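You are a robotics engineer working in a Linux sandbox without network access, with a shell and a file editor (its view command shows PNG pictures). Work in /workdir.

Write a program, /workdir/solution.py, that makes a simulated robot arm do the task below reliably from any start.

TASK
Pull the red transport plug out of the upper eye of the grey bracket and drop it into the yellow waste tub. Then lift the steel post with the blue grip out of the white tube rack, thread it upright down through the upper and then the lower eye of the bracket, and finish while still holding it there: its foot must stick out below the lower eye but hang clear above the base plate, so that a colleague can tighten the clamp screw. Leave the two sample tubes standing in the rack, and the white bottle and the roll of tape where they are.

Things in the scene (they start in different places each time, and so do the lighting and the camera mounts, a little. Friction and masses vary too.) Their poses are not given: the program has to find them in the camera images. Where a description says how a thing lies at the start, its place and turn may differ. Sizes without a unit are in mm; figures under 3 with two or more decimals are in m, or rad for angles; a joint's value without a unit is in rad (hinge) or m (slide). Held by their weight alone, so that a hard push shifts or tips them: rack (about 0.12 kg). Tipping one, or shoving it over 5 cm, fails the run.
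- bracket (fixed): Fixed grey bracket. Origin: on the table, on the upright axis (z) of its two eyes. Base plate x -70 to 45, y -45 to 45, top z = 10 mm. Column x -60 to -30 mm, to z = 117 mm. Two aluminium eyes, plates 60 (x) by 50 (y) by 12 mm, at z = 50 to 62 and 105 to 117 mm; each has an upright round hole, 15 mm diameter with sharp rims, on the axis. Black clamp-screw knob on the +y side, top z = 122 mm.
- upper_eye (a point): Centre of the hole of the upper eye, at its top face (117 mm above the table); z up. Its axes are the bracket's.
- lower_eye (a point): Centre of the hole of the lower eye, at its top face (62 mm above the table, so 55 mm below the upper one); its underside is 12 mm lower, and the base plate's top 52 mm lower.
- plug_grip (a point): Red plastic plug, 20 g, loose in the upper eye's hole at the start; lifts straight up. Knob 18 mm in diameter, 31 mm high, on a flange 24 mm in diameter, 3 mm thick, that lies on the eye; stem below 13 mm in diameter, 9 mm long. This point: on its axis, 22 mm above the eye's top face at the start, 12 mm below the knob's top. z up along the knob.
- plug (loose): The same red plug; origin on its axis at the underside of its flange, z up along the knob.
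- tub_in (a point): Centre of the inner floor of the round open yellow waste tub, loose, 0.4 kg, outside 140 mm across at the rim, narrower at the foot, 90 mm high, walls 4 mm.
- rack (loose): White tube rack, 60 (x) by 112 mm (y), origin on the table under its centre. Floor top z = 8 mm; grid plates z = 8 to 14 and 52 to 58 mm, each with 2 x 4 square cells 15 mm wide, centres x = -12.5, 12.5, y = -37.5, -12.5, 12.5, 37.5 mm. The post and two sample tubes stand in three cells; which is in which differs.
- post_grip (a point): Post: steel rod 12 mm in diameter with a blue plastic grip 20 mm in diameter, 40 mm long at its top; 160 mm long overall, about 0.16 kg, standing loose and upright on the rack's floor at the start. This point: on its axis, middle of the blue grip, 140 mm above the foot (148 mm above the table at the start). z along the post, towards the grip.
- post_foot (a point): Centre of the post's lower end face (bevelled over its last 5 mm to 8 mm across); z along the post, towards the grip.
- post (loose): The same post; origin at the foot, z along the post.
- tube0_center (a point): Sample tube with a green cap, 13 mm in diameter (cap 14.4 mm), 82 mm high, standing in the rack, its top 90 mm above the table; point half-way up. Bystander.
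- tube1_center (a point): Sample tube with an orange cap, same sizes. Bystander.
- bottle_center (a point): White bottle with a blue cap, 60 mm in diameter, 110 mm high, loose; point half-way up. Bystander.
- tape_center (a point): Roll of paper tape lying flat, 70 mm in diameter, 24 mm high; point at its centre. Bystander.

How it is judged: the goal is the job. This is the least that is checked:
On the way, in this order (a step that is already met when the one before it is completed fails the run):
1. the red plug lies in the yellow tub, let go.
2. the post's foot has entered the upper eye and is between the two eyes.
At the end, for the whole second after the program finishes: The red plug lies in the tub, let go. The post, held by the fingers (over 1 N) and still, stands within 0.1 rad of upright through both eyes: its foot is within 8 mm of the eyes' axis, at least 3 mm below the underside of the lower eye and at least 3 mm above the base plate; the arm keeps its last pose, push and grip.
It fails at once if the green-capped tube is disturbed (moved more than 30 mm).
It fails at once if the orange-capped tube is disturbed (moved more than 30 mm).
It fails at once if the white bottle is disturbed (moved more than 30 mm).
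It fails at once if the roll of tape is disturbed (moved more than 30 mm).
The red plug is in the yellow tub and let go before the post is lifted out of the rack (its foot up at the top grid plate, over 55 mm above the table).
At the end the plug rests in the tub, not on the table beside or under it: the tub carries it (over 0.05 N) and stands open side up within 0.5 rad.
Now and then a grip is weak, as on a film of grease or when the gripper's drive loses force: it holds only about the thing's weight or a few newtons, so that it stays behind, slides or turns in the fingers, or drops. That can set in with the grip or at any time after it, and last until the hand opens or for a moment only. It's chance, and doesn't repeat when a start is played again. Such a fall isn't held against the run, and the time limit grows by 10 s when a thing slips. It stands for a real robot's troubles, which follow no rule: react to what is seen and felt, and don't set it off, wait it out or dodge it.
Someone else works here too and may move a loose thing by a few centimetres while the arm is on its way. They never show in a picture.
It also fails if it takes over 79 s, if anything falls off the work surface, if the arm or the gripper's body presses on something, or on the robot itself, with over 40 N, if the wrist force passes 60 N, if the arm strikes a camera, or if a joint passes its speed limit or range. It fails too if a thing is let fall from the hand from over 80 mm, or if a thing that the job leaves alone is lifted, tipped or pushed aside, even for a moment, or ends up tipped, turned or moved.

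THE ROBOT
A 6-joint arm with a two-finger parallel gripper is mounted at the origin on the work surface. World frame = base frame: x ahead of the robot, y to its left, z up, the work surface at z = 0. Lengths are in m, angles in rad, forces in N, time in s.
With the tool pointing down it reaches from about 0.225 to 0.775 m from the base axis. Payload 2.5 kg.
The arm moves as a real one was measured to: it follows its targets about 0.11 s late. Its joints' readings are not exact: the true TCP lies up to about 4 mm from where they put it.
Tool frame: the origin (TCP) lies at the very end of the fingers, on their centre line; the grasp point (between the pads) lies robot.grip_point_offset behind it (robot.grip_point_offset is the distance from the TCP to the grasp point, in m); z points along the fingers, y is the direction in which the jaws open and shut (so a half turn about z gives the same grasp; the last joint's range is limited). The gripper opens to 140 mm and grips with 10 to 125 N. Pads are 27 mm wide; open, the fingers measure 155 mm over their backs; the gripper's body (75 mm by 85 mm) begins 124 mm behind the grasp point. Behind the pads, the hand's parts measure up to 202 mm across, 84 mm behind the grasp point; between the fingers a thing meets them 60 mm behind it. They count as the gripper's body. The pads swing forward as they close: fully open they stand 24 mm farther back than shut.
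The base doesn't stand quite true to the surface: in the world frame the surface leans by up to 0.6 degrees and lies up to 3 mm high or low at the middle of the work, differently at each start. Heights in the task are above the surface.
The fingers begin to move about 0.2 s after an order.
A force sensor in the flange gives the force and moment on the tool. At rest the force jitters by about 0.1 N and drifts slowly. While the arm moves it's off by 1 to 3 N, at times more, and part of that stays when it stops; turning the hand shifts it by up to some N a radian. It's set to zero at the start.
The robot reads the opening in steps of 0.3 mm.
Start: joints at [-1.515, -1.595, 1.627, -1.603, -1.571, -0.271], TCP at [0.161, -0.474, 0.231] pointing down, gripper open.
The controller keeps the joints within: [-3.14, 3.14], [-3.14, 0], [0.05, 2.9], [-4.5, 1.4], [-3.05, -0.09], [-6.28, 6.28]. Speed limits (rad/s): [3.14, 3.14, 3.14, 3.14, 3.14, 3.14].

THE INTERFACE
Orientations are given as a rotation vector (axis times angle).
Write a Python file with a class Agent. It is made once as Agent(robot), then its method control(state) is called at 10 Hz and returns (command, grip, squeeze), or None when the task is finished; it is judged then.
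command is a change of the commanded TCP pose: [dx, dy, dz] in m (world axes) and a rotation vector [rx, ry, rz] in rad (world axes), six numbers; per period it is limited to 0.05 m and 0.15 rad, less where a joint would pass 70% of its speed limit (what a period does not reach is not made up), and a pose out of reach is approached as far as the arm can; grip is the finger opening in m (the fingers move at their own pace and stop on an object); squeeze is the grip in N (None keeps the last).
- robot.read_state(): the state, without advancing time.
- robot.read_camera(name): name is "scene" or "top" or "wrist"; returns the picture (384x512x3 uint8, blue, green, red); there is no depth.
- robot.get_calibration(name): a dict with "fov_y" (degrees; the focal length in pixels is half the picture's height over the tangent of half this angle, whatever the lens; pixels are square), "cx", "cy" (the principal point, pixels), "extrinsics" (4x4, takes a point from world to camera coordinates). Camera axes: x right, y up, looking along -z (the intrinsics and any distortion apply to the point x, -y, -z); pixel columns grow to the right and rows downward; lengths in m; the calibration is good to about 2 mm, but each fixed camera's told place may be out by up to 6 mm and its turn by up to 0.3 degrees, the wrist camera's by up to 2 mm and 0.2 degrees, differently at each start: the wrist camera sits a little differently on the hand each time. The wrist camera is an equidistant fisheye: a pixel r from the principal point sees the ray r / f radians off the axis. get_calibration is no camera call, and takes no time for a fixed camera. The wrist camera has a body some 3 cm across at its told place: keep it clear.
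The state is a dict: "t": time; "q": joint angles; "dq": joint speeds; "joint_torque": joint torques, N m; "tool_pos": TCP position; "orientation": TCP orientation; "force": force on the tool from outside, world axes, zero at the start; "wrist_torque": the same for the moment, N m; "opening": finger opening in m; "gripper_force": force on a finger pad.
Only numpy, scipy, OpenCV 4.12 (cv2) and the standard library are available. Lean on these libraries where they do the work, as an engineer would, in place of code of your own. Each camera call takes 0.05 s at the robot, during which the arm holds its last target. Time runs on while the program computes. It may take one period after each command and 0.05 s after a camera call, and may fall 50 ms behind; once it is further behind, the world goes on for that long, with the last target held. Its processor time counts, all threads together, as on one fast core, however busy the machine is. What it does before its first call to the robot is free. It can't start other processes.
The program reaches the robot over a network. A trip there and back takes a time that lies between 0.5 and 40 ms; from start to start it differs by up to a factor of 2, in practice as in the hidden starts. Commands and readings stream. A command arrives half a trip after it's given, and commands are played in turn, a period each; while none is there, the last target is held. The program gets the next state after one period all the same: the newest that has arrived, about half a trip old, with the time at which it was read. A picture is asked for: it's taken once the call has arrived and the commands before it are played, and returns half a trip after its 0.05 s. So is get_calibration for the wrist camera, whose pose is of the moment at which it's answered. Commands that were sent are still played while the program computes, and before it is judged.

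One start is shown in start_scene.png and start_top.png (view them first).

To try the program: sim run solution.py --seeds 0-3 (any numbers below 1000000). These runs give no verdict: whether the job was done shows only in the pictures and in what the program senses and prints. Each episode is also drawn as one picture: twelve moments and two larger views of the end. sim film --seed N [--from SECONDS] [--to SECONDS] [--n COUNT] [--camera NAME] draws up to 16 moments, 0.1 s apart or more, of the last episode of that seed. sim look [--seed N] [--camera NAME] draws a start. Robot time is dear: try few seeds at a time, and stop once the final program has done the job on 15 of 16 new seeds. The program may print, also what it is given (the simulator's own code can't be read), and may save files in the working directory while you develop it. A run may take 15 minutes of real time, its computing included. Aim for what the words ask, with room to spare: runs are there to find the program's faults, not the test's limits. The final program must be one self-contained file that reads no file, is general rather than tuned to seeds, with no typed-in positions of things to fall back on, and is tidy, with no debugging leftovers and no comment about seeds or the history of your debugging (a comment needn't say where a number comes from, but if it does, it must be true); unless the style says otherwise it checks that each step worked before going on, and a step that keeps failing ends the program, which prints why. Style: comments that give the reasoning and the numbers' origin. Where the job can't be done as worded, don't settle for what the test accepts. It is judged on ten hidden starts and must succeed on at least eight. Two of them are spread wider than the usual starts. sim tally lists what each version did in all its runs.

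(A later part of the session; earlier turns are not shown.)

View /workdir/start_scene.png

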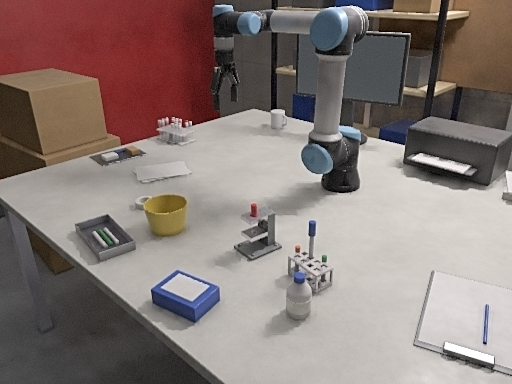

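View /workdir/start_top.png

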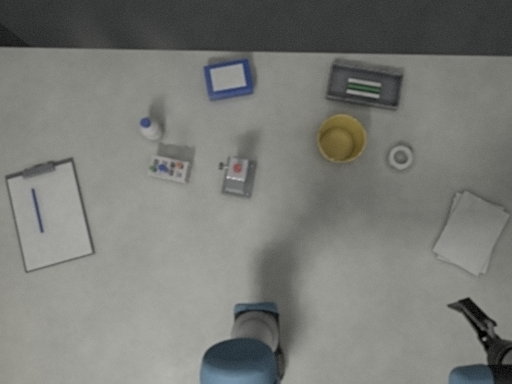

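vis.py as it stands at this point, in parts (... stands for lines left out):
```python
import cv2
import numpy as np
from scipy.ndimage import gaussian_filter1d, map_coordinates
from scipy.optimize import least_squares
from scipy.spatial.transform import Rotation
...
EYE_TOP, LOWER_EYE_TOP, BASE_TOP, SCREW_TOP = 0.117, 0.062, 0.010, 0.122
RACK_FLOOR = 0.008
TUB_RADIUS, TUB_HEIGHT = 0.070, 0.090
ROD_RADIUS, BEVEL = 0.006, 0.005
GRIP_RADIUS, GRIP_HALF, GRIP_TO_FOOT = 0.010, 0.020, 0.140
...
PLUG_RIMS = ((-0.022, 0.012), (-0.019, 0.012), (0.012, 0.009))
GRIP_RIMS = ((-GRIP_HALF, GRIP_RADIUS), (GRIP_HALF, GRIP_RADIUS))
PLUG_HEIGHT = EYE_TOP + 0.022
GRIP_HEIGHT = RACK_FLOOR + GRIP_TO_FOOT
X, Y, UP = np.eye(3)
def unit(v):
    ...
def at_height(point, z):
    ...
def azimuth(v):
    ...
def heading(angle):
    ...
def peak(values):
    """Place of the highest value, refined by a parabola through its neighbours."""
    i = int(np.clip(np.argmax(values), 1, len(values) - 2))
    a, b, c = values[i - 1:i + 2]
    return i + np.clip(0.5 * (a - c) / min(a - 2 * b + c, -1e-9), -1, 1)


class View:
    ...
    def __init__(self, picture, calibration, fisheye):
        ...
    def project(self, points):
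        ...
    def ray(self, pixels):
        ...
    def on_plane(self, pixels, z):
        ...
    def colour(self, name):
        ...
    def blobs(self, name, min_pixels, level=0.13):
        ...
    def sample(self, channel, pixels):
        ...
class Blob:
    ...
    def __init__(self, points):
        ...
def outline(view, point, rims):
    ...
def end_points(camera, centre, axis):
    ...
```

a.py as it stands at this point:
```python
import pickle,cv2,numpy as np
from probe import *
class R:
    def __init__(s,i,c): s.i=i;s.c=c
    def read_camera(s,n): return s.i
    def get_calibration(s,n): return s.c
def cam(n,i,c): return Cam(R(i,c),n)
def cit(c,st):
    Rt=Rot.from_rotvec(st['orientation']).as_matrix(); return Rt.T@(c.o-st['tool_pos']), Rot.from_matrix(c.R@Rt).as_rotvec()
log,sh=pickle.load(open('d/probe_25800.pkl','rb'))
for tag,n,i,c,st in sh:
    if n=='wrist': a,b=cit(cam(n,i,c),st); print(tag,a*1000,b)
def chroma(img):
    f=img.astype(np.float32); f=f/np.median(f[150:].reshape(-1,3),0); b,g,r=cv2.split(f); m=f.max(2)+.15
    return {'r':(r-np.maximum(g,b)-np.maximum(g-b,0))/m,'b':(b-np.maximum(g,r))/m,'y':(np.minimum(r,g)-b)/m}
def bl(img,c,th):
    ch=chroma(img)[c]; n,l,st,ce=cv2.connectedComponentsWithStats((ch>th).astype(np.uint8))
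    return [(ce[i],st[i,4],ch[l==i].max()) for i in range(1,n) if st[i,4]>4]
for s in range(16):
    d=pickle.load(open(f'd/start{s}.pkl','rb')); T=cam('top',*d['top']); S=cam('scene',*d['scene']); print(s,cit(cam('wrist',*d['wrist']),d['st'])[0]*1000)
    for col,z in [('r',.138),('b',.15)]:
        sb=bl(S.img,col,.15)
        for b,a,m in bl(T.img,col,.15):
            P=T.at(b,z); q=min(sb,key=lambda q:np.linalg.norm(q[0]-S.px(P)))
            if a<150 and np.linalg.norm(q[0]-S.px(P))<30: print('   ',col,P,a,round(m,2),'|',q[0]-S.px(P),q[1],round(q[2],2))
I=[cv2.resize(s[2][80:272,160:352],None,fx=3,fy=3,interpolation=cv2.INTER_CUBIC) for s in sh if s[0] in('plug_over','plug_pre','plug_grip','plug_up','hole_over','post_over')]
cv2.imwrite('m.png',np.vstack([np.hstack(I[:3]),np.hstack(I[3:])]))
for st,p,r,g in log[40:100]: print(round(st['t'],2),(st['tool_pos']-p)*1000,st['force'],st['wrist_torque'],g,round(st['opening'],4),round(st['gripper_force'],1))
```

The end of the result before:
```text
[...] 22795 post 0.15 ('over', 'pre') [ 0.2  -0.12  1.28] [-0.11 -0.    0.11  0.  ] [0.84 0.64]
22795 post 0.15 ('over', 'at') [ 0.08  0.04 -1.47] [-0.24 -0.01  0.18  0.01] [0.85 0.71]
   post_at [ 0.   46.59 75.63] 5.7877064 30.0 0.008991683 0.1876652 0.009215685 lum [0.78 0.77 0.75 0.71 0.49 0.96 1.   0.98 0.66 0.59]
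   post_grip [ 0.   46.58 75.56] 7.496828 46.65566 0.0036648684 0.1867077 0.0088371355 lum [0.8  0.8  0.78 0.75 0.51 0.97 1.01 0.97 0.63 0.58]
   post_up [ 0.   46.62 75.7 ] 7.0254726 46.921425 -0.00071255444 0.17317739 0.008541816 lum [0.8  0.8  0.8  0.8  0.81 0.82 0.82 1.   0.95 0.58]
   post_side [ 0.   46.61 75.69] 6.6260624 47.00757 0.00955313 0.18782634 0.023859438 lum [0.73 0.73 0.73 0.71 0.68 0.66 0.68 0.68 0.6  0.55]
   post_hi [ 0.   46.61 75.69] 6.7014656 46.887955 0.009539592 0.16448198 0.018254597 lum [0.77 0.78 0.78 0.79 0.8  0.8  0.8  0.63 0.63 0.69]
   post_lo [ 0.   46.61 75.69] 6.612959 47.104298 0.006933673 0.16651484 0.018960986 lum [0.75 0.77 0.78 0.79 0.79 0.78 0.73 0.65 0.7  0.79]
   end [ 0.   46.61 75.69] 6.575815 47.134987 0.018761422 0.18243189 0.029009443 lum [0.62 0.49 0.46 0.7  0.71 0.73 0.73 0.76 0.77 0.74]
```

```bash
cd /workdir; cat > solution.py <<'E'
"""Bin the red transport plug, then thread the steel post through the bracket's eyes.

The fixed cameras only say roughly where to look. Whatever has to be exact (a 12 mm
rod in 15 mm holes) is measured with the wrist camera: the eyes' axis from the plug
that sits in it, and the post's foot while it is held. The camera's mounting error
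is in both measurements and cancels. Each approach to a surface is guarded by force.

The job is written as generators that yield one motion command per control period.
"""
import cv2
import numpy as np
from scipy.ndimage import gaussian_filter1d, map_coordinates
from scipy.optimize import least_squares
from scipy.spatial.transform import Rotation

PERIOD = 0.1
X, Y, UP = np.eye(3)

# ---- Sizes from the task description (m) ----
EYE_TOP, LOWER_EYE_TOP, SCREW_TOP, BASE_TOP = 0.117, 0.062, 0.122, 0.010
TUB_RADIUS, TUB_HEIGHT = 0.070, 0.090
ROD_RADIUS, FOOT_RADIUS, BEVEL = 0.006, 0.004, 0.005
GRIP_RADIUS, GRIP_HALF, GRIP_TO_FOOT = 0.010, 0.020, 0.140
PLUG_HEIGHT, GRIP_HEIGHT = 0.139, 0.148  # of plug_grip and post_grip at the start
CAP_HEIGHT = 0.103                       # just under the top of the 110 mm bottle
PAD_HALF_WIDTH = 0.0135
# Outlines, as (height above the thing's grip point, radius) of each rim.
PLUG_UPRIGHT = ((-0.022, 0.012), (-0.019, 0.012), (0.012, 0.009))
GRIP_UPRIGHT = ((-GRIP_HALF, GRIP_RADIUS), (GRIP_HALF, GRIP_RADIUS))
FALLEN = ((0.0, 0.015),)  # either of them on its side: a disc of about the same area

# ---- Choices ----
HOVER = 0.22           # fingertips 5 cm over the tallest thing, the post (168 mm)
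FOOT_CARRY = 0.140     # foot 18 mm over the clamp screw, 30 mm over the bottle
FOOT_GOAL = 0.030      # midway between base plate (10 mm) and lower eye's underside (50 mm)
POST_DEPTH = 0.023     # fingertips below post_grip: all of the blue grip is on the pads
PLUG_DEPTH = 0.010     # fingertips 7 mm over the clamp screw, 22 mm of knob on the pads
RELEASE_HEIGHT = 0.045  # the plug hangs 21 mm below the fingertips, so it falls 20 mm
LEAN = np.pi / 4       # picked up at this lean, a lying post is upright at the opposite one
PLUG_SQUEEZE, POST_SQUEEZE, LYING_SQUEEZE = 20.0, 50.0, 100.0
TOUCH = 6.0            # N; twice the force sensor's usual error in motion
CREEP = 0.008          # m/s; the arm runs on for some 0.2 s after a touch, so under 2 mm
ATTEMPTS = 5


class GiveUp(Exception):
    """A step keeps failing; ends the program."""


class Retry(Exception):
    """A step failed in a way that looking again and starting it over can mend."""


def unit(v):
    return v / np.linalg.norm(v)


def at_height(point, z):
    return np.array([point[0], point[1], z])


def azimuth(v):
    return np.arctan2(v[1], v[0])


def heading(angle):
    return np.array([np.cos(angle), np.sin(angle), 0.0])


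def flat_distance(a, b=np.zeros(3)):
    return np.linalg.norm(a[:2] - b[:2])


def in_reach(point):
    return 0.2 < flat_distance(point) < 0.8


def nearest_turn(angle, reference, period):
    """`angle`, plus the multiple of `period` that brings it nearest to `reference`."""
    return angle + period * np.round((reference - angle) / period)


def hand_rotation(yaw, pitch):
    """Fingers down and the camera's side towards `yaw`, then pitched about the jaws' axis."""
    return Rotation.from_euler("ZYX", [yaw, pitch, np.pi])


def peak(values):
    """Place of the highest value, refined by a parabola through its neighbours."""
    i = int(np.clip(np.argmax(values), 1, len(values) - 2))
    a, b, c = values[i - 1:i + 2]
    return i + np.clip(0.5 * (a - c) / min(a - 2 * b + c, -1e-9), -1, 1)


# ------------------------------------------------------------------ seeing

class Blob:
    """The convex hull of some picture points; highlights and notches don't shift it."""

    def __init__(self, points):
        self.hull = cv2.convexHull(np.asarray(points, np.float32)).reshape(-1, 2)
        m = cv2.moments(self.hull)
        self.area = m["m00"]
        self.centre = np.array([m["m10"], m["m01"]]) / m["m00"]
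        spreads, axes = np.linalg.eigh([[m["mu20"], m["mu11"]], [m["mu11"], m["mu02"]]])
        self.long_axis = axes[:, 1]
        self.elongation = np.sqrt(spreads[1] / spreads[0])


class View:
    """One picture with its camera model."""

    def __init__(self, picture, calibration, fisheye=False):
        self.fisheye = fisheye
        self.focal = picture.shape[0] / 2 / np.tan(np.radians(calibration["fov_y"]) / 2)
        self.centre = np.array([calibration["cx"], calibration["cy"]])
        to_camera = np.diag([1.0, -1.0, -1.0, 1.0]) @ calibration["extrinsics"]
        self.rotation = to_camera[:3, :3]
        self.origin = -self.rotation.T @ to_camera[:3, 3]
        # The grey table fills most of the middle rows, so dividing by their
        # median removes the light's colour and strength.
        table = np.median(picture[100:250:3, ::3].reshape(-1, 3), axis=0)
        self.image = (picture / np.maximum(table, 1)).astype(np.float32)

    def project(self, points):
        p = (np.asarray(points) - self.origin) @ self.rotation.T
        p = p[..., :2] / p[..., 2:]
        if self.fisheye:
            r = np.linalg.norm(p, axis=-1, keepdims=True) + 1e-12
            p = p * np.arctan(r) / r
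        return self.centre + self.focal * p

    def ray(self, pixels):
        p = (np.asarray(pixels) - self.centre) / self.focal
        if self.fisheye:
            r = np.linalg.norm(p, axis=-1, keepdims=True) + 1e-12
            p = p * np.tan(r) / r
        return np.concatenate([p, np.ones_like(p[..., :1])], axis=-1) @ self.rotation

    def on_plane(self, pixels, z):
        d = self.ray(pixels)
        return self.origin + d * (z - self.origin[2]) / d[..., 2:]

    def colour(self, name):
        """How strongly each pixel shows a colour: 0 for grey, about 0.3 on the things."""
        b, g, r = cv2.split(self.image)
        if name == "red":  # more green than blue counts against it: that is the orange cap
            excess = r - np.maximum(g, b) - 1.5 * np.maximum(g - b, 0)
        elif name == "blue":
            excess = b - np.maximum(g, r)
        else:
            excess = np.minimum(r, g) - b
        # The 0.15 keeps the noise in black pixels from passing as colour.
        return excess / (np.maximum(np.maximum(b, g), r) + 0.15)

    def blobs(self, name, min_area):
        level = 0.10 if name == "blue" else 0.13  # seen at a glancing angle the grip is pale
        mask = (self.colour(name) > level).astype(np.uint8)
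        mask = cv2.morphologyEx(mask, cv2.MORPH_CLOSE, np.ones((3, 3), np.uint8))
        outlines, _ = cv2.findContours(mask, cv2.RETR_EXTERNAL, cv2.CHAIN_APPROX_NONE)
        return [Blob(o) for o in outlines if cv2.contourArea(o) >= min_area]

    def outline(self, point, rims):
        """The blob that an upright round thing at `point` would make."""
        angles = np.linspace(0, 2 * np.pi, 24, endpoint=False)
        ring = np.column_stack([np.cos(angles), np.sin(angles), np.zeros(24)])
        return Blob(self.project(np.vstack([point + z * UP + r * ring for z, r in rims])))

    def match(self, name, guess, rims, within):
        """The blob of about the right size nearest to `guess`, or None."""
        area = self.outline(guess, rims).area
        found = [(flat_distance(self.on_plane(b.centre, guess[2]), guess), b)
                 for b in self.blobs(name, 0.35 * area) if b.area < 2 * area]
        distance, blob = min(found, key=lambda f: f[0], default=(np.inf, None))
        return blob if distance < within else None


def sample(channel, pixels):
    return map_coordinates(channel, [pixels[..., 1], pixels[..., 0]], order=1, mode="nearest")


def triangulate(sightings, guess, rims):
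    """The point whose outlines fit the (view, blob) pairs, and the misfit in pixels."""
    def misfit(shift_mm):
        return np.concatenate([view.outline(guess + shift_mm / 1000, rims).centre - blob.centre
                               for view, blob in sightings])

    # The offset of 1 gives the relative difference step something to work on.
    fit = least_squares(lambda s: misfit(s - 1000), np.full(3, 1000.0), diff_step=5e-4, max_nfev=8)
    return guess + (fit.x - 1000) / 1000, np.linalg.norm(fit.fun)


def rank_candidates(top, scene, name, z):
    """Small things of a colour in the top view, likeliest to be at height z first.

    Only a thing at that height shows up where expected in the scene view as well,
    which tells the post's grip from the bottle's cap (some 20 pixels off).
    """
    strength = cv2.blur(scene.colour(name), (3, 3))
    nearby = cv2.dilate(strength, np.ones((13, 13), np.uint8))  # calibration: up to 6 pixels
    points = [top.on_plane(b.centre, z) for b in top.blobs(name, 8) if b.area < 200]
    points = [p for p in points if in_reach(p)]
    return sorted(points, key=lambda p: -sample(nearby, scene.project(p[None]))[0])


def find_tub(view):
    """Centre of the tub's rim, from a circle fitted to the yellow outline; None if unseen."""
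    for blob in sorted(view.blobs("yellow", 400), key=lambda b: -b.area):
        rim = view.on_plane(blob.hull, TUB_HEIGHT)[:, :2]
        fit = least_squares(lambda c: np.linalg.norm(rim - c, axis=1) - TUB_RADIUS,
                            rim.mean(axis=0), loss="cauchy", f_scale=0.003)
        if in_reach(fit.x) and np.median(np.abs(fit.fun)) < 0.008 and np.ptp(rim, axis=0).max() > 0.1:
            return at_height(fit.x, TUB_HEIGHT)
    return None


def long_direction(view, blob, z):
    """The level direction in the world of a blob's long axis."""
    ends = view.on_plane(np.array([blob.centre, blob.centre + blob.long_axis]), z)
    return unit(ends[1] - ends[0])


def foot_direction(view, blob, grip):
    """Which way a lying post's rod runs: the end of the grip where the table is striped."""
    along = long_direction(view, blob, grip[2])
    across = np.linspace(-0.012, 0.012, 13)[:, None] * np.cross(UP, along)
    lengths = np.linspace(0.03, 0.12, 20)[:, None, None]
    grey = view.image.mean(axis=2)

    def striping(direction):
        return np.median(sample(grey, view.project(grip + lengths * direction + across)).std(axis=1))

    return max(along, -along, key=striping)


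class HeldPost:
    """Where the post is in the hand. Points and views are in the tool frame.

    The flat pads fix its place and lean across the jaws. Along them it can slide,
    shift and turn, which shows in where its outline ends in the wrist picture.
    """

    def __init__(self, centre, angle, view):
        self.centre, self.angle = centre, angle
        self.slid = 0.0  # summed travel along its own axis since it was gripped
        # The grip's ends are only used for changes from this first picture,
        # so it doesn't matter exactly where their blurred edges are taken to be.
        ends = view.project(self.ends(view, centre, angle))
        self.origin, self.along = ends[0], unit(ends[2] - ends[0])
        self.across = np.array([-self.along[1], self.along[0]])
        seen = self.see_grip(view)
        if seen is None:
            raise Retry("the blue grip doesn't show between the fingers")
        self.bias = seen - (ends[:2] - self.origin) @ self.along

    @staticmethod
    def axis(angle):
        return np.array([np.sin(angle), 0.0, -np.cos(angle)])

    @property
    def foot(self):
        return self.centre - GRIP_TO_FOOT * self.axis(self.angle)

    def ends(self, view, centre, angle):
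        """The rim points that end the outlines of the grip (top, underside) and the foot."""
        axis = self.axis(angle)
        foot = centre - GRIP_TO_FOOT * axis
        sight = view.origin - foot
        near = unit(sight - axis * (sight @ axis))
        bevel_shows = (sight @ near) / (sight @ axis) > (ROD_RADIUS - FOOT_RADIUS) / BEVEL
        return np.array([centre + GRIP_HALF * axis - GRIP_RADIUS * near,
                         centre - GRIP_HALF * axis + GRIP_RADIUS * near,
                         foot + (FOOT_RADIUS * near if bevel_shows else BEVEL * axis + ROD_RADIUS * near)])

    def pixels(self, along, across):
        return self.origin + along[..., None] * self.along + across[..., None] * self.across

    def see_grip(self, view):
        """Both ends of the blue grip, in pixels along the post's picture; None if it's gone."""
        places = np.arange(-30, 110, 0.5)
        strip = self.pixels(places[:, None], np.arange(-3.0, 4.0)[None])
        blue = np.flatnonzero(gaussian_filter1d(sample(view.colour("blue"), strip).mean(axis=1), 2) > 0.08)
        runs = np.split(blue, np.flatnonzero(np.diff(blue) > 8) + 1)
        run = max(runs, key=len)
        if len(run) < 40 or run[0] < 8 or run[-1] > len(places) - 9:
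            return None
        # Colour is blurred, so the edges are sharpened in the red channel,
        # where the grip is darker than its surroundings both lit and shaded.
        slope = gaussian_filter1d(sample(view.image[..., 2], strip).mean(axis=1), 2, order=1)
        top = run[0] - 8 + peak(-slope[run[0] - 8:run[0] + 9])
        underside = run[-1] - 8 + peak(slope[run[-1] - 8:run[-1] + 9])
        return places[0] + 0.5 * np.array([top, underside])

    def see_foot(self, view, grip_end):
        """The foot's end as (along, across) in pixels, or None; needs bare table behind it.

        The steel mirrors the table a little darker. The foot is where a rounded
        rod end is darker than its surroundings at its tip and on both sides.
        """
        radius = view.focal * ROD_RADIUS / np.linalg.norm(self.foot - view.origin)
        expected = (view.project(self.foot) - self.origin) @ self.along
        along = np.arange(max(grip_end + 8, expected - 25), expected + 30, 0.5)
        across = np.arange(-6, 6.1, 0.5)
        centres = self.pixels(along[:, None] - radius, across[None])[:, :, None]
        grey = cv2.GaussianBlur(view.image.mean(axis=2), (0, 0), 0.7)

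        def contrast(edge, outward):
            step = sample(grey, centres + edge + 1.2 * outward) - sample(grey, centres + edge - 1.2 * outward)
            return np.maximum(step.mean(axis=2), 1e-4)

        arc = np.linspace(-1, 1, 9)[:, None]
        tip = np.cos(arc) * self.along + np.sin(arc) * self.across
        back = -np.arange(1.0, 12.0, 1.5)[:, None] * self.along
        parts = np.array([contrast(radius * tip, tip)]
                         + [contrast(back + radius * side, side) for side in (self.across, -self.across)])
        score = parts.prod(axis=0) ** (1 / 3)
        i, j = np.unravel_index(np.argmax(score), score.shape)
        if parts[:, i, j].min() < 0.02:  # the table's own mottling stays below this
            return None
        return along[0] + 0.5 * peak(score[:, j]), across[0] + 0.5 * peak(score[i])

    def update(self, view, with_foot=False):
        """Fit the post to a picture. Returns whether the foot was seen."""
        grip = self.see_grip(view)
        if grip is None:
            return False
        foot = self.see_foot(view, grip[1]) if with_foot else None
        axis = self.axis(self.angle)
        if foot is None:
            # The top end alone tells a slide; less than 2 mm is within its noise.
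            places = view.project([self.ends(view, self.centre + s * axis, self.angle)[0] for s in (0, 0.001)])
            here, shifted = (places - self.origin) @ self.along
            slide = 0.001 * (grip[0] - self.bias[0] - here) / (shifted - here)
            if abs(slide) > 0.002:
                self.centre = self.centre + slide * axis
                self.slid += abs(slide)
            return False

        # Sliding, shifting and turning look much alike from one camera, so each is
        # weighed by how far it's likely to go: gravity slides a post, little shifts it.
        def pose(p):
            return self.centre + 0.005 * p[0] * axis + 0.001 * p[1] * np.cross(Y, axis), self.angle + 0.05 * p[2]

        def misfit(p):
            places = (view.project(self.ends(view, *pose(p))) - self.origin) @ self.along
            return np.r_[(places - np.r_[grip - self.bias, foot[0]]) / (0.5, 1.0, 0.5), p]

        self.centre, self.angle = pose(least_squares(misfit, np.zeros(3)).x)
        tip = self.ends(view, self.centre, self.angle)[2]
        here, shifted = (view.project([tip, tip + 0.001 * Y]) - self.origin) @ self.across
        self.centre = self.centre + 0.001 * Y * (foot[1] - here) / (shifted - here)
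        return True


# ------------------------------------------------------------------ acting

class Agent:
    def __init__(self, robot):
        self.robot = robot
        self.state = robot.read_state()
        # The commanded pose, tracked here because commands are changes.
        self.position = self.state["tool_pos"].copy()
        self.yaw = azimuth(Rotation.from_rotvec(self.state["orientation"]).apply(X))
        self.pitch = 0.0
        self.opening, self.squeeze = 0.08, PLUG_SQUEEZE
        self.holding = False
        # The wrist camera's pose in the tool frame is fixed, so it is asked for once.
        wrist = robot.get_calibration("wrist")
        self.mount = dict(wrist, extrinsics=wrist["extrinsics"] @ self.tool_pose())
        self.camera_offset = np.linalg.inv(self.mount["extrinsics"])[:3, 3]
        self.eye = self.tub = self.rack = self.held = None
        self.plugs, self.posts, self.bottles = [], [], []
        self.job = self.run()

    def control(self, state):
        self.state = state
        try:
            return next(self.job), self.opening, self.squeeze
        except StopIteration:
            return None
        except GiveUp as why:
            self.report(f"giving up: {why}")
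            return None

    def report(self, text):
        print(f"{self.state['t']:5.1f} s  {text}")

    def run(self):
        self.survey()
        yield from self.bin_plug()
        self.report("the plug lies in the tub")
        yield from self.mount_post()
        self.report("done: the post is held through both eyes")

    # ---- motion ----

    def tool_pose(self):
        pose = np.eye(4)
        pose[:3, :3] = Rotation.from_rotvec(self.state["orientation"]).as_matrix()
        pose[:3, 3] = self.state["tool_pos"]
        return pose

    def step(self, position, yaw=None, pitch=None):
        """Command a pose for one period, and notice if what was held is gone."""
        before = hand_rotation(self.yaw, self.pitch)
        shift = position - self.position
        self.position = np.array(position)
        self.yaw = self.yaw if yaw is None else yaw
        self.pitch = self.pitch if pitch is None else pitch
        yield np.r_[shift, (hand_rotation(self.yaw, self.pitch) * before.inv()).as_rotvec()]
        if self.holding and self.state["opening"] < 0.007:  # thinner than any part of either thing
            self.holding = False
            raise Retry("it slipped out of the fingers")

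    def wait(self, periods):
        for _ in range(periods):
            yield from self.step(self.position)

    def move(self, position, yaw=None, pitch=None, speed=0.35):
        """A straight, smoothly started and ended move; accelerations stay under 1.5 m/s^2."""
        start = np.r_[self.position, self.yaw, self.pitch]
        goal = np.r_[position, self.yaw if yaw is None else yaw, self.pitch if pitch is None else pitch]
        length, turn = np.linalg.norm((goal - start)[:3]), np.linalg.norm((goal - start)[3:])
        # The cubic peaks at 1.5 times its mean speed; 1.2 rad/s is under the limit per period.
        duration = max(1.5 * length / speed, 1.5 * turn / 1.2, np.sqrt(6 * length / 1.5), PERIOD)
        for u in np.linspace(0, 1, int(np.ceil(duration / PERIOD)) + 1)[1:]:
            pose = start + (goal - start) * u * u * (3 - 2 * u)
            yield from self.step(pose[:3], *pose[3:])

    def settle(self):
        """Wait for the arm to catch up with its target."""
        for _ in range(8):
            yield from self.wait(1)
            if (np.linalg.norm(self.state["tool_pos"] - self.position) < 0.0006
                    and np.abs(self.state["dq"]).max() < 0.01):
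                return
        # It stands elsewhere: some command was out of reach. Count from where it is.
        if np.linalg.norm(self.state["tool_pos"] - self.position) > 0.002:
            self.position = self.state["tool_pos"].copy()

    def travel(self, position, yaw):
        """Go up clear of everything if need be, then over to a fingers-down pose."""
        if self.position[2] < HOVER - 0.03:
            yield from self.move(at_height(self.position, HOVER))
        yield from self.move(position, yaw, 0.0, speed=0.45)
        yield from self.settle()

    def force_zero(self):
        """The sensor's present offset, from a few readings at rest."""
        readings = []
        for _ in range(3):
            yield from self.wait(1)
            readings.append(self.state["force"])
        return np.mean(readings, axis=0)

    def descend(self, z, speed):
        """Go straight down to z. On a touch, stop 1.5 mm above it and return False."""
        zero, pace = self.state["force"].copy(), 0.0
        while self.position[2] > z + 1e-6:
            left = self.position[2] - z
            pace = min(speed, pace + 0.04, np.sqrt(2 * 0.25 * left))  # m/s; eased at both ends
            yield from self.step(self.position - min(left, pace * PERIOD) * UP)
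            if self.state["force"][2] - zero[2] > TOUCH:
                yield from self.step(at_height(self.position, self.state["tool_pos"][2] + 0.0015))
                yield from self.settle()
                return False
        yield from self.settle()
        return True

    def close_fingers(self, squeeze):
        """Grip, and check that something of the plug's or the grip's size is firmly held."""
        self.opening, self.squeeze = 0.0, squeeze
        yield from self.wait(3)  # the fingers start 0.2 s late
        for _ in range(15):
            before = self.state["opening"]
            yield from self.wait(1)
            if abs(self.state["opening"] - before) < 0.0005:
                break
        if not 0.008 < self.state["opening"] < 0.046:
            raise Retry("the fingers closed on nothing")
        if self.state["gripper_force"] < 0.4 * squeeze:
            raise Retry("the grip is weak")
        self.holding = True

    def open_fingers(self, width):
        self.holding, self.opening = False, width
        for _ in range(10):
            if abs(self.state["opening"] - width) < 0.004:
                break
            yield from self.wait(1)

    # ---- looking ----

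    def look(self):
        """A wrist picture in the world frame; the arm must be at rest."""
        extrinsics = self.mount["extrinsics"] @ np.linalg.inv(self.tool_pose())
        return View(self.robot.read_camera("wrist"), dict(self.mount, extrinsics=extrinsics), True)

    def look_at_hand(self):
        return View(self.robot.read_camera("wrist"), self.mount, True)

    def look_down_on(self, point, z, yaw):
        """A picture from straight above a point, where its height can't mislead."""
        yield from self.travel(at_height(point - hand_rotation(yaw, 0).apply(self.camera_offset), z), yaw)
        return self.look()

    def survey(self):
        """Rough places of everything from the fixed cameras, while the arm is out of the way."""
        for _ in range(ATTEMPTS):
            top, scene = (View(self.robot.read_camera(name), self.robot.get_calibration(name))
                          for name in ("top", "scene"))
            self.plugs = rank_candidates(top, scene, "red", PLUG_HEIGHT)
            self.posts = rank_candidates(top, scene, "blue", GRIP_HEIGHT)
            self.tub = find_tub(top)
            if self.plugs and self.posts and self.tub is not None:
                self.rack = self.posts[0]
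                self.bottles = [top.on_plane(top.project(p), CAP_HEIGHT) for p in self.posts[1:]]
                return
        raise GiveUp("the plug, the post and the tub aren't all to be seen")

    def locate(self, name, guess, rims, yaw):
        """Measure a thing from above and from the hand's place over it, where the hand stays.

        Returns the point and the (view, blob) from above. The two pictures have to
        agree, which they don't if someone moves the thing between them.
        """
        z = max(HOVER, guess[2] + 0.07)
        for _ in range(3):
            above = yield from self.look_down_on(guess, z, yaw)
            blob = above.match(name, guess, rims, 0.08)
            if blob is None:
                break
            guess = above.on_plane(blob.centre, guess[2])
            if flat_distance(guess, above.origin) > 0.02:
                continue
            yield from self.travel(at_height(guess, z - 0.025), yaw)
            oblique = self.look()
            second = oblique.match(name, guess, rims, 0.03)
            if second is not None:
                point, misfit = triangulate([(above, blob), (oblique, second)], guess, rims)
                if misfit < 2.5 and abs(point[2] - guess[2]) < 0.018:
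                    return point, (above, blob)
        raise Retry(f"the {name} thing isn't where it was expected")

    def search(self, name, near):
        """Find the plug or the post's grip anywhere near a place, at any height."""
        yield from self.open_fingers(0.14)  # the fingers hide least when wide open
        yaw, sightings = azimuth(near), []
        middle = heading(yaw) * np.clip(flat_distance(near) - 0.05, 0.38, 0.58)
        for side, out in ((-0.05, 0), (0.05, 0), (0.18, -0.08), (-0.18, -0.08), (0, 0.1)):
            spot = middle + side * heading(yaw + np.pi / 2) + out * heading(yaw)
            view = yield from self.look_down_on(spot, 0.30, yaw)
            blobs = [b for b in view.blobs(name, 40) if b.area < 1200 and b.elongation < 4]
            found = []
            for blob in blobs:
                for earlier in sightings:
                    point, misfit = triangulate([earlier, (view, blob)], view.on_plane(blob.centre, 0.08), FALLEN)
                    size = blob.area / view.outline(point, FALLEN).area
                    is_cap = name == "blue" and abs(point[2] - CAP_HEIGHT) < 0.02 and any(
                        flat_distance(point, bottle) < 0.06 for bottle in self.bottles)
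                    if misfit < 2.5 and -0.02 < point[2] < 0.23 and in_reach(point) and 0.3 < size < 2 and not is_cap:
                        found.append(point)
            if found:
                return min(found, key=lambda p: flat_distance(p, near))
            sightings = [(view, blob) for blob in blobs]
        raise GiveUp(f"the {name} thing is nowhere to be seen")

    def clearance(self, point):
        """Level distance from a point to the nearest tall thing, each taken as a circle."""
        things = [(self.eye, 0.06), (self.tub, TUB_RADIUS), (self.rack, 0.07)]
        things += [(bottle, 0.03) for bottle in self.bottles]
        return min(flat_distance(point, centre) - radius for centre, radius in things)

    # ---- the plug ----

    def bin_plug(self):
        yield from self.find_eye()
        plug, seated = self.eye + (PLUG_HEIGHT - EYE_TOP) * UP, True
        for attempt in range(ATTEMPTS):
            try:
                if seated:
                    yield from self.pull_plug(plug)
                else:
                    yield from self.gather_plug(plug)
                yield from self.release_in_tub()
                if (yield from self.plug_in_tub()):
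                    return
                raise Retry("it doesn't show in the tub")
            except Retry as why:
                self.report(f"plug: {why}")
            plug = yield from self.search("red", self.position)
            if flat_distance(plug, self.tub) < TUB_RADIUS + 0.04 and (yield from self.plug_in_tub()):
                return
            seated = flat_distance(plug, self.eye) < 0.006 and plug[2] > self.eye[2] + 0.005
            if seated:
                plug = self.eye + (PLUG_HEIGHT - EYE_TOP) * UP
        raise GiveUp("couldn't get the plug into the tub")

    def find_eye(self):
        """The plug sits in the upper eye, so its place gives the eyes' axis and height."""
        self.opening = 0.06
        for guess in self.plugs:
            try:
                plug, _ = yield from self.locate("red", guess, PLUG_UPRIGHT, azimuth(guess))
            except Retry:
                continue
            self.eye = plug - (PLUG_HEIGHT - EYE_TOP) * UP
            return
        raise GiveUp("the wrist camera doesn't find the plug")

    def pull_plug(self, plug):
        self.opening = 0.05
        yield from self.travel(at_height(plug, HOVER - 0.025), azimuth(plug))
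        if not (yield from self.descend(plug[2] - PLUG_DEPTH, 0.08)):
            raise Retry("the fingers met something on the way down")
        yield from self.close_fingers(PLUG_SQUEEZE)
        yield from self.move(self.position + 0.015 * UP, speed=0.05)  # the stem is 9 mm long
        yield from self.move(at_height(plug, HOVER))

    def gather_plug(self, guess):
        """Pick up a fallen plug, across its length if the hand has room for that."""
        self.opening = 0.06
        plug, (view, blob) = yield from self.locate("red", guess, FALLEN, azimuth(guess))
        length = azimuth(long_direction(view, blob, plug[2]))

        def merit(yaw):
            # Above the pads the half-open hand is some 150 mm across.
            room = min(self.clearance(plug + s * heading(yaw + np.pi / 2)) for s in (-0.075, -0.04, 0.04, 0.075))
            return min(room, 0.02) + 0.02 * (blob.elongation - 1) * abs(np.cos(yaw - length))

        yield from self.move(self.position, max(azimuth(plug) + np.linspace(-1.5, 1.5, 31), key=merit))
        yield from self.reach_down_to(plug)
        yield from self.close_fingers(PLUG_SQUEEZE)
        yield from self.move(at_height(self.position, HOVER), speed=0.2)

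    def reach_down_to(self, point):
        """Lower the fingers round a fallen thing until they feel what it lies on."""
        yield from self.settle()
        if not (yield from self.descend(point[2] + 0.012, 0.08)):
            raise Retry("the fingers met something on the way down")
        yield from self.descend(point[2] - 0.02, 1.5 * CREEP)
        # The pads swing forward as they close, by about 4 mm from this opening.
        yield from self.move(self.position + 0.004 * UP)

    def release_in_tub(self):
        """Lower the plug into the tub, following the tub if it is moved meanwhile."""
        yaw = azimuth(self.tub)
        yield from self.travel(at_height(self.tub, HOVER), yaw)
        for z in (HOVER, 0.14):  # at 0.14 the plug is still above the rim
            yield from self.move(at_height(self.tub, z))
            for _ in range(3):
                yield from self.settle()
                self.sight_tub(self.look())
                if flat_distance(self.tub, self.position) < 0.008:
                    break
                yield from self.move(at_height(self.tub, z))
        if not (yield from self.descend(RELEASE_HEIGHT, 0.1)) and self.position[2] > TUB_HEIGHT - 0.02:
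            yield from self.move(at_height(self.position, HOVER))
            raise GiveUp("something is in the way into the tub")
        yield from self.open_fingers(0.045)
        yield from self.wait(2)

    def sight_tub(self, view):
        tub = find_tub(view)
        if tub is not None and flat_distance(tub, self.tub) < 0.1:
            self.tub = tub

    def plug_in_tub(self):
        """Whether red shows inside the tub's rim, seen from straight above."""
        view = yield from self.look_down_on(self.tub, HOVER, azimuth(self.tub))
        self.sight_tub(view)
        return any(flat_distance(view.on_plane(b.centre, 0.015), self.tub) < TUB_RADIUS
                   for b in view.blobs("red", 30))

    # ---- the post ----

    def mount_post(self):
        grip = self.posts[0]
        for attempt in range(ATTEMPTS):
            try:
                if grip[2] > 0.125:
                    yield from self.take_standing_post(grip)
                else:
                    yield from self.take_lying_post(grip)
                if flat_distance(self.foot(), self.eye) > 0.012 or self.foot()[2] > self.level(FOOT_GOAL):
                    yield from self.thread_post()
                yield from self.hold_at_goal()
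                return
            except Retry as why:
                self.report(f"post: {why}")
            grip = yield from self.search("blue", self.position)
        raise GiveUp("couldn't get the post through the eyes")

    def level(self, height):
        """World z of a height above the table at the bracket."""
        return self.eye[2] - EYE_TOP + height

    def foot(self):
        """Where the commanded pose puts the held post's foot."""
        return self.position + hand_rotation(self.yaw, self.pitch).apply(self.held.foot)

    def move_foot(self, point, yaw=None, lean=0.0, speed=0.3):
        """Bring the foot to a point, with the post upright or leaning along the pads."""
        yaw, pitch = self.yaw if yaw is None else yaw, lean - self.held.angle
        yield from self.move(point - hand_rotation(yaw, pitch).apply(self.held.foot), yaw, pitch, speed)

    def grasp_post(self, grip, lean, squeeze):
        """Close on the post, whose grip is at `grip` and which leans by `lean` along the pads."""
        centre = (np.linalg.inv(self.tool_pose()) @ np.r_[grip, 1])[:3]
        yield from self.close_fingers(squeeze)
        self.held = HeldPost(centre, lean - self.pitch, self.look_at_hand())

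    def take_standing_post(self, guess):
        self.opening = 0.08  # 30 mm to spare on each side, should the rack be moved
        grip, from_above = yield from self.locate("blue", guess, GRIP_UPRIGHT, azimuth(guess))
        yield from self.move(at_height(grip, self.position[2]))
        depth = grip[2] - POST_DEPTH
        if flat_distance(grip, self.eye) < 0.1:
            depth = max(depth, self.level(SCREW_TOP + 0.007))
        if not (yield from self.descend(depth, 0.08)):
            raise Retry("the fingers met something on the way down")
        view = self.look()
        blob = view.match("blue", grip, GRIP_UPRIGHT, 0.004)
        if blob is None:
            raise Retry("it has been moved")
        # This close, the height is measured best.
        grip, _ = triangulate([from_above, (view, blob)], grip, GRIP_UPRIGHT)
        yield from self.grasp_post(grip, 0.0, POST_SQUEEZE)

    def take_lying_post(self, guess):
        """Lay a fallen post where there is room, then take it with the hand leaning."""
        self.opening = 0.06
        grip, (view, blob) = yield from self.locate("blue", guess, FALLEN, azimuth(guess))
        to_foot = azimuth(foot_direction(view, blob, grip))
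        yield from self.move(at_height(grip, self.position[2]), nearest_turn(to_foot, self.yaw, np.pi))
        yield from self.reach_down_to(grip)
        yield from self.close_fingers(LYING_SQUEEZE)
        grasp_height = self.position[2]
        yield from self.move(at_height(self.position, HOVER), speed=0.25)

        # Lying across the arm's reach, 0.33 m out, it lets the wrist lean both ways.
        def room(a):
            return min(self.clearance(0.33 * heading(a) + s * heading(a + np.pi / 2)) for s in (-0.14, 0, 0.14))

        bearing = max(np.linspace(-0.8, 0.8, 17), key=lambda a: min(room(a), 0.1) - 0.02 * abs(a - azimuth(grip)))
        turn = nearest_turn(bearing + np.pi / 2, self.yaw, np.pi) - self.yaw
        spot, to_foot = 0.33 * heading(bearing), nearest_turn(to_foot + turn, bearing, 2 * np.pi)
        yield from self.travel(at_height(spot, HOVER), self.yaw + turn)
        if (yield from self.descend(min(grasp_height, 0.005) + 0.015, 0.12)):
            yield from self.descend(-0.015, 1.5 * CREEP)
        yield from self.open_fingers(0.06)

        grip, (view, blob) = yield from self.locate("blue", at_height(spot, GRIP_RADIUS), FALLEN, bearing)
        to_foot = nearest_turn(azimuth(long_direction(view, blob, grip[2])), to_foot, np.pi)
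        # The leaning pads' lowest corner trails the fingertips' middle; put it beside the grip's.
        ahead = PAD_HALF_WIDTH * np.cos(LEAN) * heading(to_foot)
        yield from self.move(at_height(grip + ahead, 0.12), to_foot, -LEAN)
        yield from self.reach_down_to(grip + PAD_HALF_WIDTH * np.sin(LEAN) * UP)
        # The thick grip lifts that end of the post by 4 mm in 120.
        yield from self.grasp_post(grip, 0.03 - np.pi / 2, LYING_SQUEEZE)
        yield from self.move(at_height(self.position, FOOT_CARRY + GRIP_TO_FOOT), speed=0.25)
        yield from self.move(self.position, pitch=-self.held.angle)

    def thread_post(self):
        """From wherever the post is held, down through both eyes."""
        bearing = azimuth(self.eye)
        # Keep the hand's turn to the arm: the same camera pose as for the plug, if it is upright.
        yaw = bearing + nearest_turn(0.0, self.yaw - azimuth(self.position), np.pi / 2)
        # The robot's side of the things is bare table, a plain backdrop for the foot.
        lookout = at_height(heading(bearing) * max(flat_distance(self.eye) - 0.12, 0.29), self.level(FOOT_CARRY))
        for _ in range(3):
            yield from self.lift_foot(lookout[2])
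            for shift in (0.0, 0.06, -0.06):
                yield from self.move_foot(lookout + shift * heading(bearing + np.pi / 2), yaw)
                yield from self.settle()
                if self.held.update(self.look_at_hand(), with_foot=True):
                    break
            else:
                self.report("post: its foot doesn't show; going by feel")
            if (yield from self.enter_upper_eye()) and (yield from self.enter_lower_eye()):
                return
            self.report("post: it doesn't go in; measuring it again")
        raise GiveUp("the post doesn't go through the eyes")

    def lift_foot(self, z):
        """Straight up until the foot is at z, allowing for any slide on the way."""
        for _ in range(3):
            if self.foot()[2] > z - 0.004:
                return
            yield from self.move(self.position + (z - self.foot()[2]) * UP, speed=0.18)
            self.held.update(self.look_at_hand())

    def enter_upper_eye(self):
        """Try the measured place, then rings round it, until the foot is in."""
        # The bevel catches the hole from 3.5 mm off, so tries 5 mm apart leave no gaps.
        rings = [(0.0, 0.0)] + [(0.005, a) for a in (0, 180, 60, 120, 240, 300)]
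        rings += [(0.0087, a) for a in range(30, 360, 60)] + [(0.01, 0), (0.01, 180)]
        yield from self.move_foot(at_height(self.eye, self.level(FOOT_CARRY)))
        self.held.update(self.look_at_hand())
        start = self.eye[2] + 0.007
        for radius, angle in rings:
            yield from self.move_foot(at_height(self.eye + radius * heading(self.yaw + np.radians(angle)), start))
            yield from self.settle()
            if (yield from self.feel_down(self.level(EYE_TOP - 0.014), CREEP)):
                return True
            start = self.foot()[2] + 0.003
            yield from self.move(self.position + 0.003 * UP)
        return False

    def enter_lower_eye(self):
        """On down; if the foot lands beside the lower hole, lean the post about the upper one."""
        above = self.level(LOWER_EYE_TOP + 0.007)
        pivot = at_height(self.foot(), self.eye[2] - 0.006)
        if not (yield from self.feel_down(above, 0.03)):
            return False
        for lean in (0.0, 0.05, -0.05):
            if lean:
                yield from self.move_foot(at_height(pivot, above) - lean * (pivot[2] - above) * heading(self.yaw),
                                          lean=lean, speed=0.02)
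            if (yield from self.feel_down(self.level(LOWER_EYE_TOP - 0.012), CREEP)):
                return (yield from self.feel_down(self.level(FOOT_GOAL), 0.02))
            yield from self.move(self.position + (above - self.foot()[2]) * UP)
        return False

    def feel_down(self, z, speed):
        """Lower the foot to z, yielding sideways to the rims. False if it is stopped."""
        zero = yield from self.force_zero()
        stalled, pushed_up = 0, 0.0
        while self.foot()[2] > z + 1e-6 and self.position[2] > self.level(SCREW_TOP + 0.005):
            force = self.state["force"] - zero
            side = at_height(force, 0.0)
            strength = np.linalg.norm(side)
            # 0.1 mm per newton beyond the sensor's 1.5 N of noise, 0.5 mm a period at most.
            shift = side / max(strength, 1e-9) * np.clip(1e-4 * (strength - 1.5), 0, 0.0005)
            if force[2] > TOUCH:
                stalled += 1
                shift[2] = max(self.state["tool_pos"][2] - self.position[2], 0.0)
            else:
                shift[2] = -min(speed * PERIOD, self.foot()[2] - z)
            yield from self.step(self.position + shift)
            # A weak grip lets the post ride up in the fingers without any force to feel.
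            before = self.foot()[2]
            self.held.update(self.look_at_hand())
            pushed_up += self.foot()[2] - before
            if stalled > 3 or pushed_up > 0.004:
                return False
        return True

    def hold_at_goal(self):
        """Hang the foot at its goal and see that it stays; renew a grip that has slipped."""
        for _ in range(3):
            yield from self.move(self.position + (self.level(FOOT_GOAL) - self.foot()[2]) * UP, speed=0.04)
            yield from self.wait(10)
            self.held.update(self.look_at_hand())
            if self.held.slid < 0.004 and self.state["gripper_force"] > 0.4 * self.squeeze:
                return
            self.report("post: the grip has slipped")
            # The eyes keep it upright while it stands on the base plate.
            yield from self.feel_down(self.level(BASE_TOP + 0.003), 0.02)
            raise Retry("set down to be gripped anew")
E
cat > dev.py <<'E'
import sys,pickle,numpy as np,os,json
sys.path.insert(0,'/workdir')
src=open('/workdir/solution.py').read()
S={'__name__':'sol'}; exec(compile(src,'solution.py','exec'),S)
np.set_printoptions(precision=1,suppress=True,linewidth=200)
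OPT=json.load(open('/workdir/opt.json'))
class Rob:
    def __init__(s,r): s.r=r; s.shots=[]; s.a=None
    def __getattr__(s,n): return getattr(s.r,n)
    def read_camera(s,n):
        i=s.r.read_camera(n); s.shots.append((s.a.state,n,i,sys._getframe(2).f_code.co_name)); return i
H=S['HeldPost']; up=H.update
def update(s,view,with_foot=False):
    c=s.centre.copy(); r=up(s,view,with_foot)
    if with_foot or np.any(c!=s.centre): print('   held',r,c*1e3,'->',s.centre*1e3,'ang %.3f'%s.angle,'foot',s.foot*1e3,'bias',s.bias,s.see_grip(view),s.see_foot(view,40) if with_foot else '')
    return r
H.update=update
class Agent(S['Agent']):
    def __init__(s,r):
        s.rb=Rob(r); s.rb.a=s; super().__init__(s.rb); s.log=[]; s.id=int(abs(r.get_calibration('top')['extrinsics'][0,3])*1e6); print('id',s.id); s.fired={}; s.drop=0
    def control(s,st):
        try: c=super().control(st)
        except Exception:
            import traceback; print(traceback.format_exc()); c=None
        g=s.job; names=[]
        while g is not None and hasattr(g,'gi_code'): names.append(g.gi_code.co_name); g=g.gi_yieldfrom
        s.log.append((st,s.position.copy(),names))
        for k,(fn,n) in OPT.get('drop',{}).items():
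            if all(f in names for f in fn.split('/')) and s.holding:
                s.fired[k]=s.fired.get(k,0)+1
                if s.fired[k]==n: s.drop=4; print('INJECT drop',st['t'])
        if s.drop and c: s.drop-=1; c=(c[0],0.03,c[2])
        if c is None:
            pickle.dump((s.log,s.rb.shots,s.mount),open(f'/workdir/d/run_{s.id}.pkl','wb'))
            print('eye',s.eye*1e3, 'foot',s.foot()*1e3 if s.held else None)
        return c
    def feel_down(s,z,v):
        f0=s.state['force'].copy(); p0=s.position.copy(); n=len(s.log)
        r=yield from super().feel_down(z,v)
        F=np.array([l[0]['force'] for l in s.log[n:]])-f0
        print('   feel %.1f'%s.state['t'],r,'moved',(s.position-p0)*1e3,'maxF',np.abs(F).max(0)); return r
    def thread_post(s):
        if 'miss' in OPT and not hasattr(s,'m'): s.m=1; s.eye=s.eye+np.array(OPT['miss'])
        yield from super().thread_post()
E
echo '{}' > opt.json
cat > e.py <<'E'
import pickle,numpy as np
from solution import *
np.set_printoptions(precision=3,suppress=True)
for s in range(16):
    d=pickle.load(open(f'd/start{s}.pkl','rb')); T=View(*d['top']); S=View(*d['scene'])
    print(s,rank_candidates(T,S,'red',.139),rank_candidates(T,S,'blue',.148),find_tub(T))
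E
python3 e.py; sim run dev.py --seeds 0-3
```

```text
0 [array([0.573, 0.338, 0.139])] [array([ 0.547, -0.258,  0.148]), array([0.618, 0.424, 0.148]), array([0.427, 0.621, 0.148])] [0.517 0.003 0.09 ]
1 [array([0.506, 0.215, 0.139])] [array([ 0.587, -0.194,  0.148]), array([0.619, 0.405, 0.148]), array([0.424, 0.624, 0.148])] [0.606 0.071 0.09 ]
2 [array([0.52 , 0.076, 0.139])] [array([0.645, 0.227, 0.148]), array([0.633, 0.385, 0.148]), array([0.426, 0.618, 0.148])] [ 0.499 -0.173  0.09 ]
3 [array([ 0.618, -0.194,  0.139])] [array([0.546, 0.005, 0.148]), array([0.426, 0.612, 0.148]), array([0.667, 0.348, 0.148])] [0.55  0.252 0.09 ]
4 [array([ 0.619, -0.225,  0.139])] [array([ 0.566, -0.068,  0.148]), array([0.429, 0.618, 0.148]), array([0.619, 0.405, 0.148])] [0.591 0.283 0.09 ]
5 [array([ 0.537, -0.243,  0.139])] [array([ 0.606, -0.006,  0.148]), array([0.431, 0.618, 0.148]), array([0.664, 0.355, 0.148])] [0.406 0.172 0.09 ]
6 [array([ 0.501, -0.149,  0.139])] [array([0.556, 0.364, 0.148]), array([0.423, 0.616, 0.148]), array([0.665, 0.386, 0.148])] [0.624 0.07  0.09 ]
7 [array([ 0.45 , -0.149,  0.139])] [array([0.46 , 0.133, 0.148]), array([0.422, 0.616, 0.148]), array([0.604, 0.392, 0.148])] [0.581 0.275 0.09 ]
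8 [array([ 0.525, -0.14 ,  0.139])] [array([0.484, 0.227, 0.148]), array([0.654, 0.348, 0.148]), array([0.425, 0.616, 0.148])] [0.615 0.074 0.09 ]
9 [array([0.477, 0.358, 0.139])] [array([ 0.431, -0.282,  0.148]), array([0.691, 0.368, 0.148]), array([0.435, 0.619, 0.148])] [ 0.654 -0.11   0.09 ]
10 [array([0.442, 0.147, 0.139])] [array([ 0.47 , -0.3  ,  0.148]), array([0.624, 0.366, 0.148]), array([0.426, 0.623, 0.148])] [0.628 0.066 0.09 ]
11 [array([0.462, 0.098, 0.139])] [array([ 0.476, -0.37 ,  0.148]), array([0.586, 0.359, 0.148]), array([0.42 , 0.616, 0.148])] [0.591 0.238 0.09 ]
12 [array([0.42 , 0.239, 0.139])] [array([ 0.455, -0.011,  0.148]), array([0.664, 0.397, 0.148]), array([0.427, 0.623, 0.148])] [ 0.683 -0.145  0.09 ]
13 [array([ 0.542, -0.079,  0.139])] [array([ 0.629, -0.248,  0.148]), array([0.437, 0.627, 0.148]), array([0.696, 0.372, 0.148])] [0.471 0.16  0.09 ]
14 [array([0.652, 0.055, 0.139])] [array([ 0.559, -0.286,  0.148]), array([0.425, 0.621, 0.148]), array([0.645, 0.389, 0.148])] [0.471 0.154 0.09 ]
15 [array([ 0.484, -0.094,  0.139])] [array([ 0.618, -0.104,  0.148]), array([0.428, 0.618, 0.148]), array([-0.022, -0.544,  0.148]), array([0.626, 0.403, 0.148])] [0.554 0.17  0.09 ]
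seed 0: ran (38.02 s)
  peaks (forces smoothed over 0.04 s; joint_speed as a share of its limit): {'wrist_N': 2.58, 'joint_speed': 0.43}
  printed:
    id 9971
     13.5 s  the plug lies in the tub
       held True [ -0.    0.2 -20.1] -> [  0.    0.4 -20.3] ang 0.012 foot [ -1.6   0.4 119.7] bias [ 3.6 -0.5] [ 3.7 45.4] (np.float64(73.06993293762207), np.float64(0.24813175201416016))
       feel 27.6 True moved [  0.  -0. -21.] maxF [0.9 1.7 0.9]
       feel 29.8 True moved [  0.   0. -34.] maxF [0.8 0.9 0.8]
       feel 33.7 True moved [  0.   0. -19.] maxF [1.  1.1 1.4]
       feel 35.5 True moved [  0.   0. -20.] maxF [0.5 0.9 0.7]
     36.7 s  done: the post is held through both eyes
    eye [570.1 337.1 118.1] foot [570.1 337.1  31.1]
seed 1: stopped at 51.07 s: the program stopped with an error, or used up its computing time (51.07 s)
  peaks (forces smoothed over 0.04 s; joint_speed as a share of its limit): {'wrist_N': 5.37, 'joint_speed': 0.44}
  printed:
    Traceback (most recent call last):
      File "/workdir/dev.py", line 34, in control
        pickle.dump((s.log,s.rb.shots,s.mount),open(f'/workdir/d/run_{s.id}.pkl','wb'))
        ~~~~~~~~~~~^^^^^^^^^^^^^^^^^^^^^^^^^^^^^^^^^^^^^^^^^^^^^^^^^^^^^^^^^^^^^^^^^^^^
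    OSError: [Errno 27] File too large
    id 22963
     12.8 s  the plug lies in the tub
       held True [  0.1   0.2 -19. ] -> [  0.2  -0.5 -19.4] ang 0.016 foot [ -2.   -0.5 120.6] bias [ 3.2 -0.9] [ 3.3 44.8] (np.float64(71.90575790405273), np.float64(-0.37140750885009766))
       feel 26.2 True moved [  0.   0. -21.] maxF [1.1 0.8 0.5]
       feel 28.4 True moved [  0.   0. -34.] maxF [1.  0.7 1.2]
       held False [  0.2  -0.5 -19.4] -> [  0.2  -0.5 -21.6] ang 0.016 foot [ -2.   -0.5 118.4] bias [ 3.2 -0.9] [ 1.8 44.7] 
       held False [  0.2  -0.5 -21.6] -> [  0.3  -0.5 -24.1] ang 0.016 foot [ -2.   -0.5 115.9] bias [ 3.2 -0.9] [ 0.2 44.8] 
       feel 30.5 False moved [ 0.   0.  -9.6] maxF [1.3 0.7 0.5]
       held False [  0.3  -0.5 -24.1] -> [  0.2  -0.5 -20.1] ang 0.016 foot [ -2.   -0.5 119.9] bias [ 3.2 -0.9] [ 2.9 44.9] 
       held False [  0.2  -0.5 -20.1] -> [  0.2  -0.5 -22.1] ang 0.016 foot [ -2.   -0.5 117.9] bias [ 3.2 -0.9] [ 1.5 44.9] 
       held False [  0.2  -0.5 -22.1] -> [  0.3  -0.5 -24.6] ang 0.016 foot [ -2.   -0.5 115.4] bias [ 3.2 -0.9] [-0.1 44.8] 
       held False [  0.3  -0.5 -24.6] -> [  0.3  -0.5 -27.2] ang 0.016 foot [ -1.9  -0.5 112.8] bias [ 3.2 -0.9] [-1.9 44.8] 
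       held False [  0.3  -0.5 -27.2] -> [  0.3  -0.5 -29.3] ang 0.016 foot [ -1.9  -0.5 110.7] bias [ 3.2 -0.9] [-3.3 44.8] 
       feel 33.8 False moved [  0.    0.  -13.6] maxF [1.2 1.1 1.4]
       held False [  0.3  -0.5 -29.3] -> [  0.2  -0.5 -20. ] ang 0.016 foot [ -2.   -0.5 120. ] bias [ 3.2 -0.9] [ 3.2 44.6] 
       held False [  0.2  -0.5 -20. ] -> [  0.3  -0.5 -28.2] ang 0.016 foot [ -1.9  -0.5 111.8] bias [ 3.2 -0.9] [-2.4 44.4] 
       held False [  0.3  -0.5 -28.2] -> [  0.2  -0.5 -19.6] ang 0.016 foot [ -2.   -0.5 120.4] bias [ 3.2 -0.9] [ 3.4 44.6] 
       feel 36.7 True moved [ 0.   0.  -9.3] maxF [0.7 0.8 3.1]
       feel 38.5 True moved [  0.5   0.2 -20. ] maxF [2.7 1.7 1.5]
     39.7 s  post: the grip has slipped
       feel 41.4 True moved [  0.2   0.1 -17. ] maxF [2.  1.1 1.1]
     41.4 s  post: set down to be gripped anew
     51.0 s  done: the post is held through both eyes
seed 2: ran (36.54 s)
  peaks (forces smoothed over 0.04 s; joint_speed as a share of its limit): {'wrist_N': 2.86, 'joint_speed': 0.39}; upsets: ['tub was moved 19 mm at 8.2 s']
  printed:
    id 22795
     13.2 s  the plug lies in the tub
       held True [  0.   -0.2 -20.7] -> [  0.    1.1 -21. ] ang 0.004 foot [ -0.6   1.1 119. ] bias [ 2.9 -0.9] [ 2.8 45.1] (np.float64(73.95747375488281), np.float64(1.1673035621643066))
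       feel 26.2 True moved [  0.   0. -21.] maxF [0.8 0.6 1.3]
       feel 28.3 True moved [  0.   0. -34.] maxF [1.1 1.  0.7]
       feel 32.2 True moved [  0.   0. -19.] maxF [0.7 1.  0.6]
       feel 34.0 True moved [  0.   0. -20.] maxF [0.5 0.7 0.6]
     35.2 s  done: the post is held through both eyes
    eye [517.7  74.7 112.8] foot [517.7  74.7  25.8]
seed 3: ran (36.18 s, 0.12 s of it while the program computed)
  peaks (forces smoothed over 0.04 s; joint_speed as a share of its limit): {'wrist_N': 2.79, 'joint_speed': 0.3}; upsets: ['tub was moved 25 mm at 7.2 s']
  printed:
    id 17395
     13.5 s  the plug lies in the tub
       held True [  0.    0.1 -21.3] -> [  0.1   0.1 -21.3] ang 0.001 foot [ -0.1   0.1 118.7] bias [ 2.6 -0.9] [ 2.6 45.4] (np.float64(74.65822410583496), np.float64(0.011104583740234375))
       feel 25.7 True moved [  0.   0. -21.] maxF [0.8 1.  0.6]
       feel 27.8 True moved [  0.   0. -34.] maxF [0.8 1.  0.6]
       feel 31.7 True moved [  0.   0. -19.] maxF [1.1 1.3 0.8]
       feel 33.6 True moved [  0.   0. -20.] maxF [0.9 0.6 0.6]
     34.7 s  done: the post is held through both eyes
    eye [ 619.5 -191.9  112.2] foot [ 619.6 -191.8   25.2]
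seed 0 drawn, picture: /workdir/pics/film_26_0.png
seed 1 drawn, picture: /workdir/pics/film_26_1.png
seed 2 drawn, picture: /workdir/pics/film_26_2.png
seed 3 drawn, picture: /workdir/pics/film_26_3.png
4 run
```

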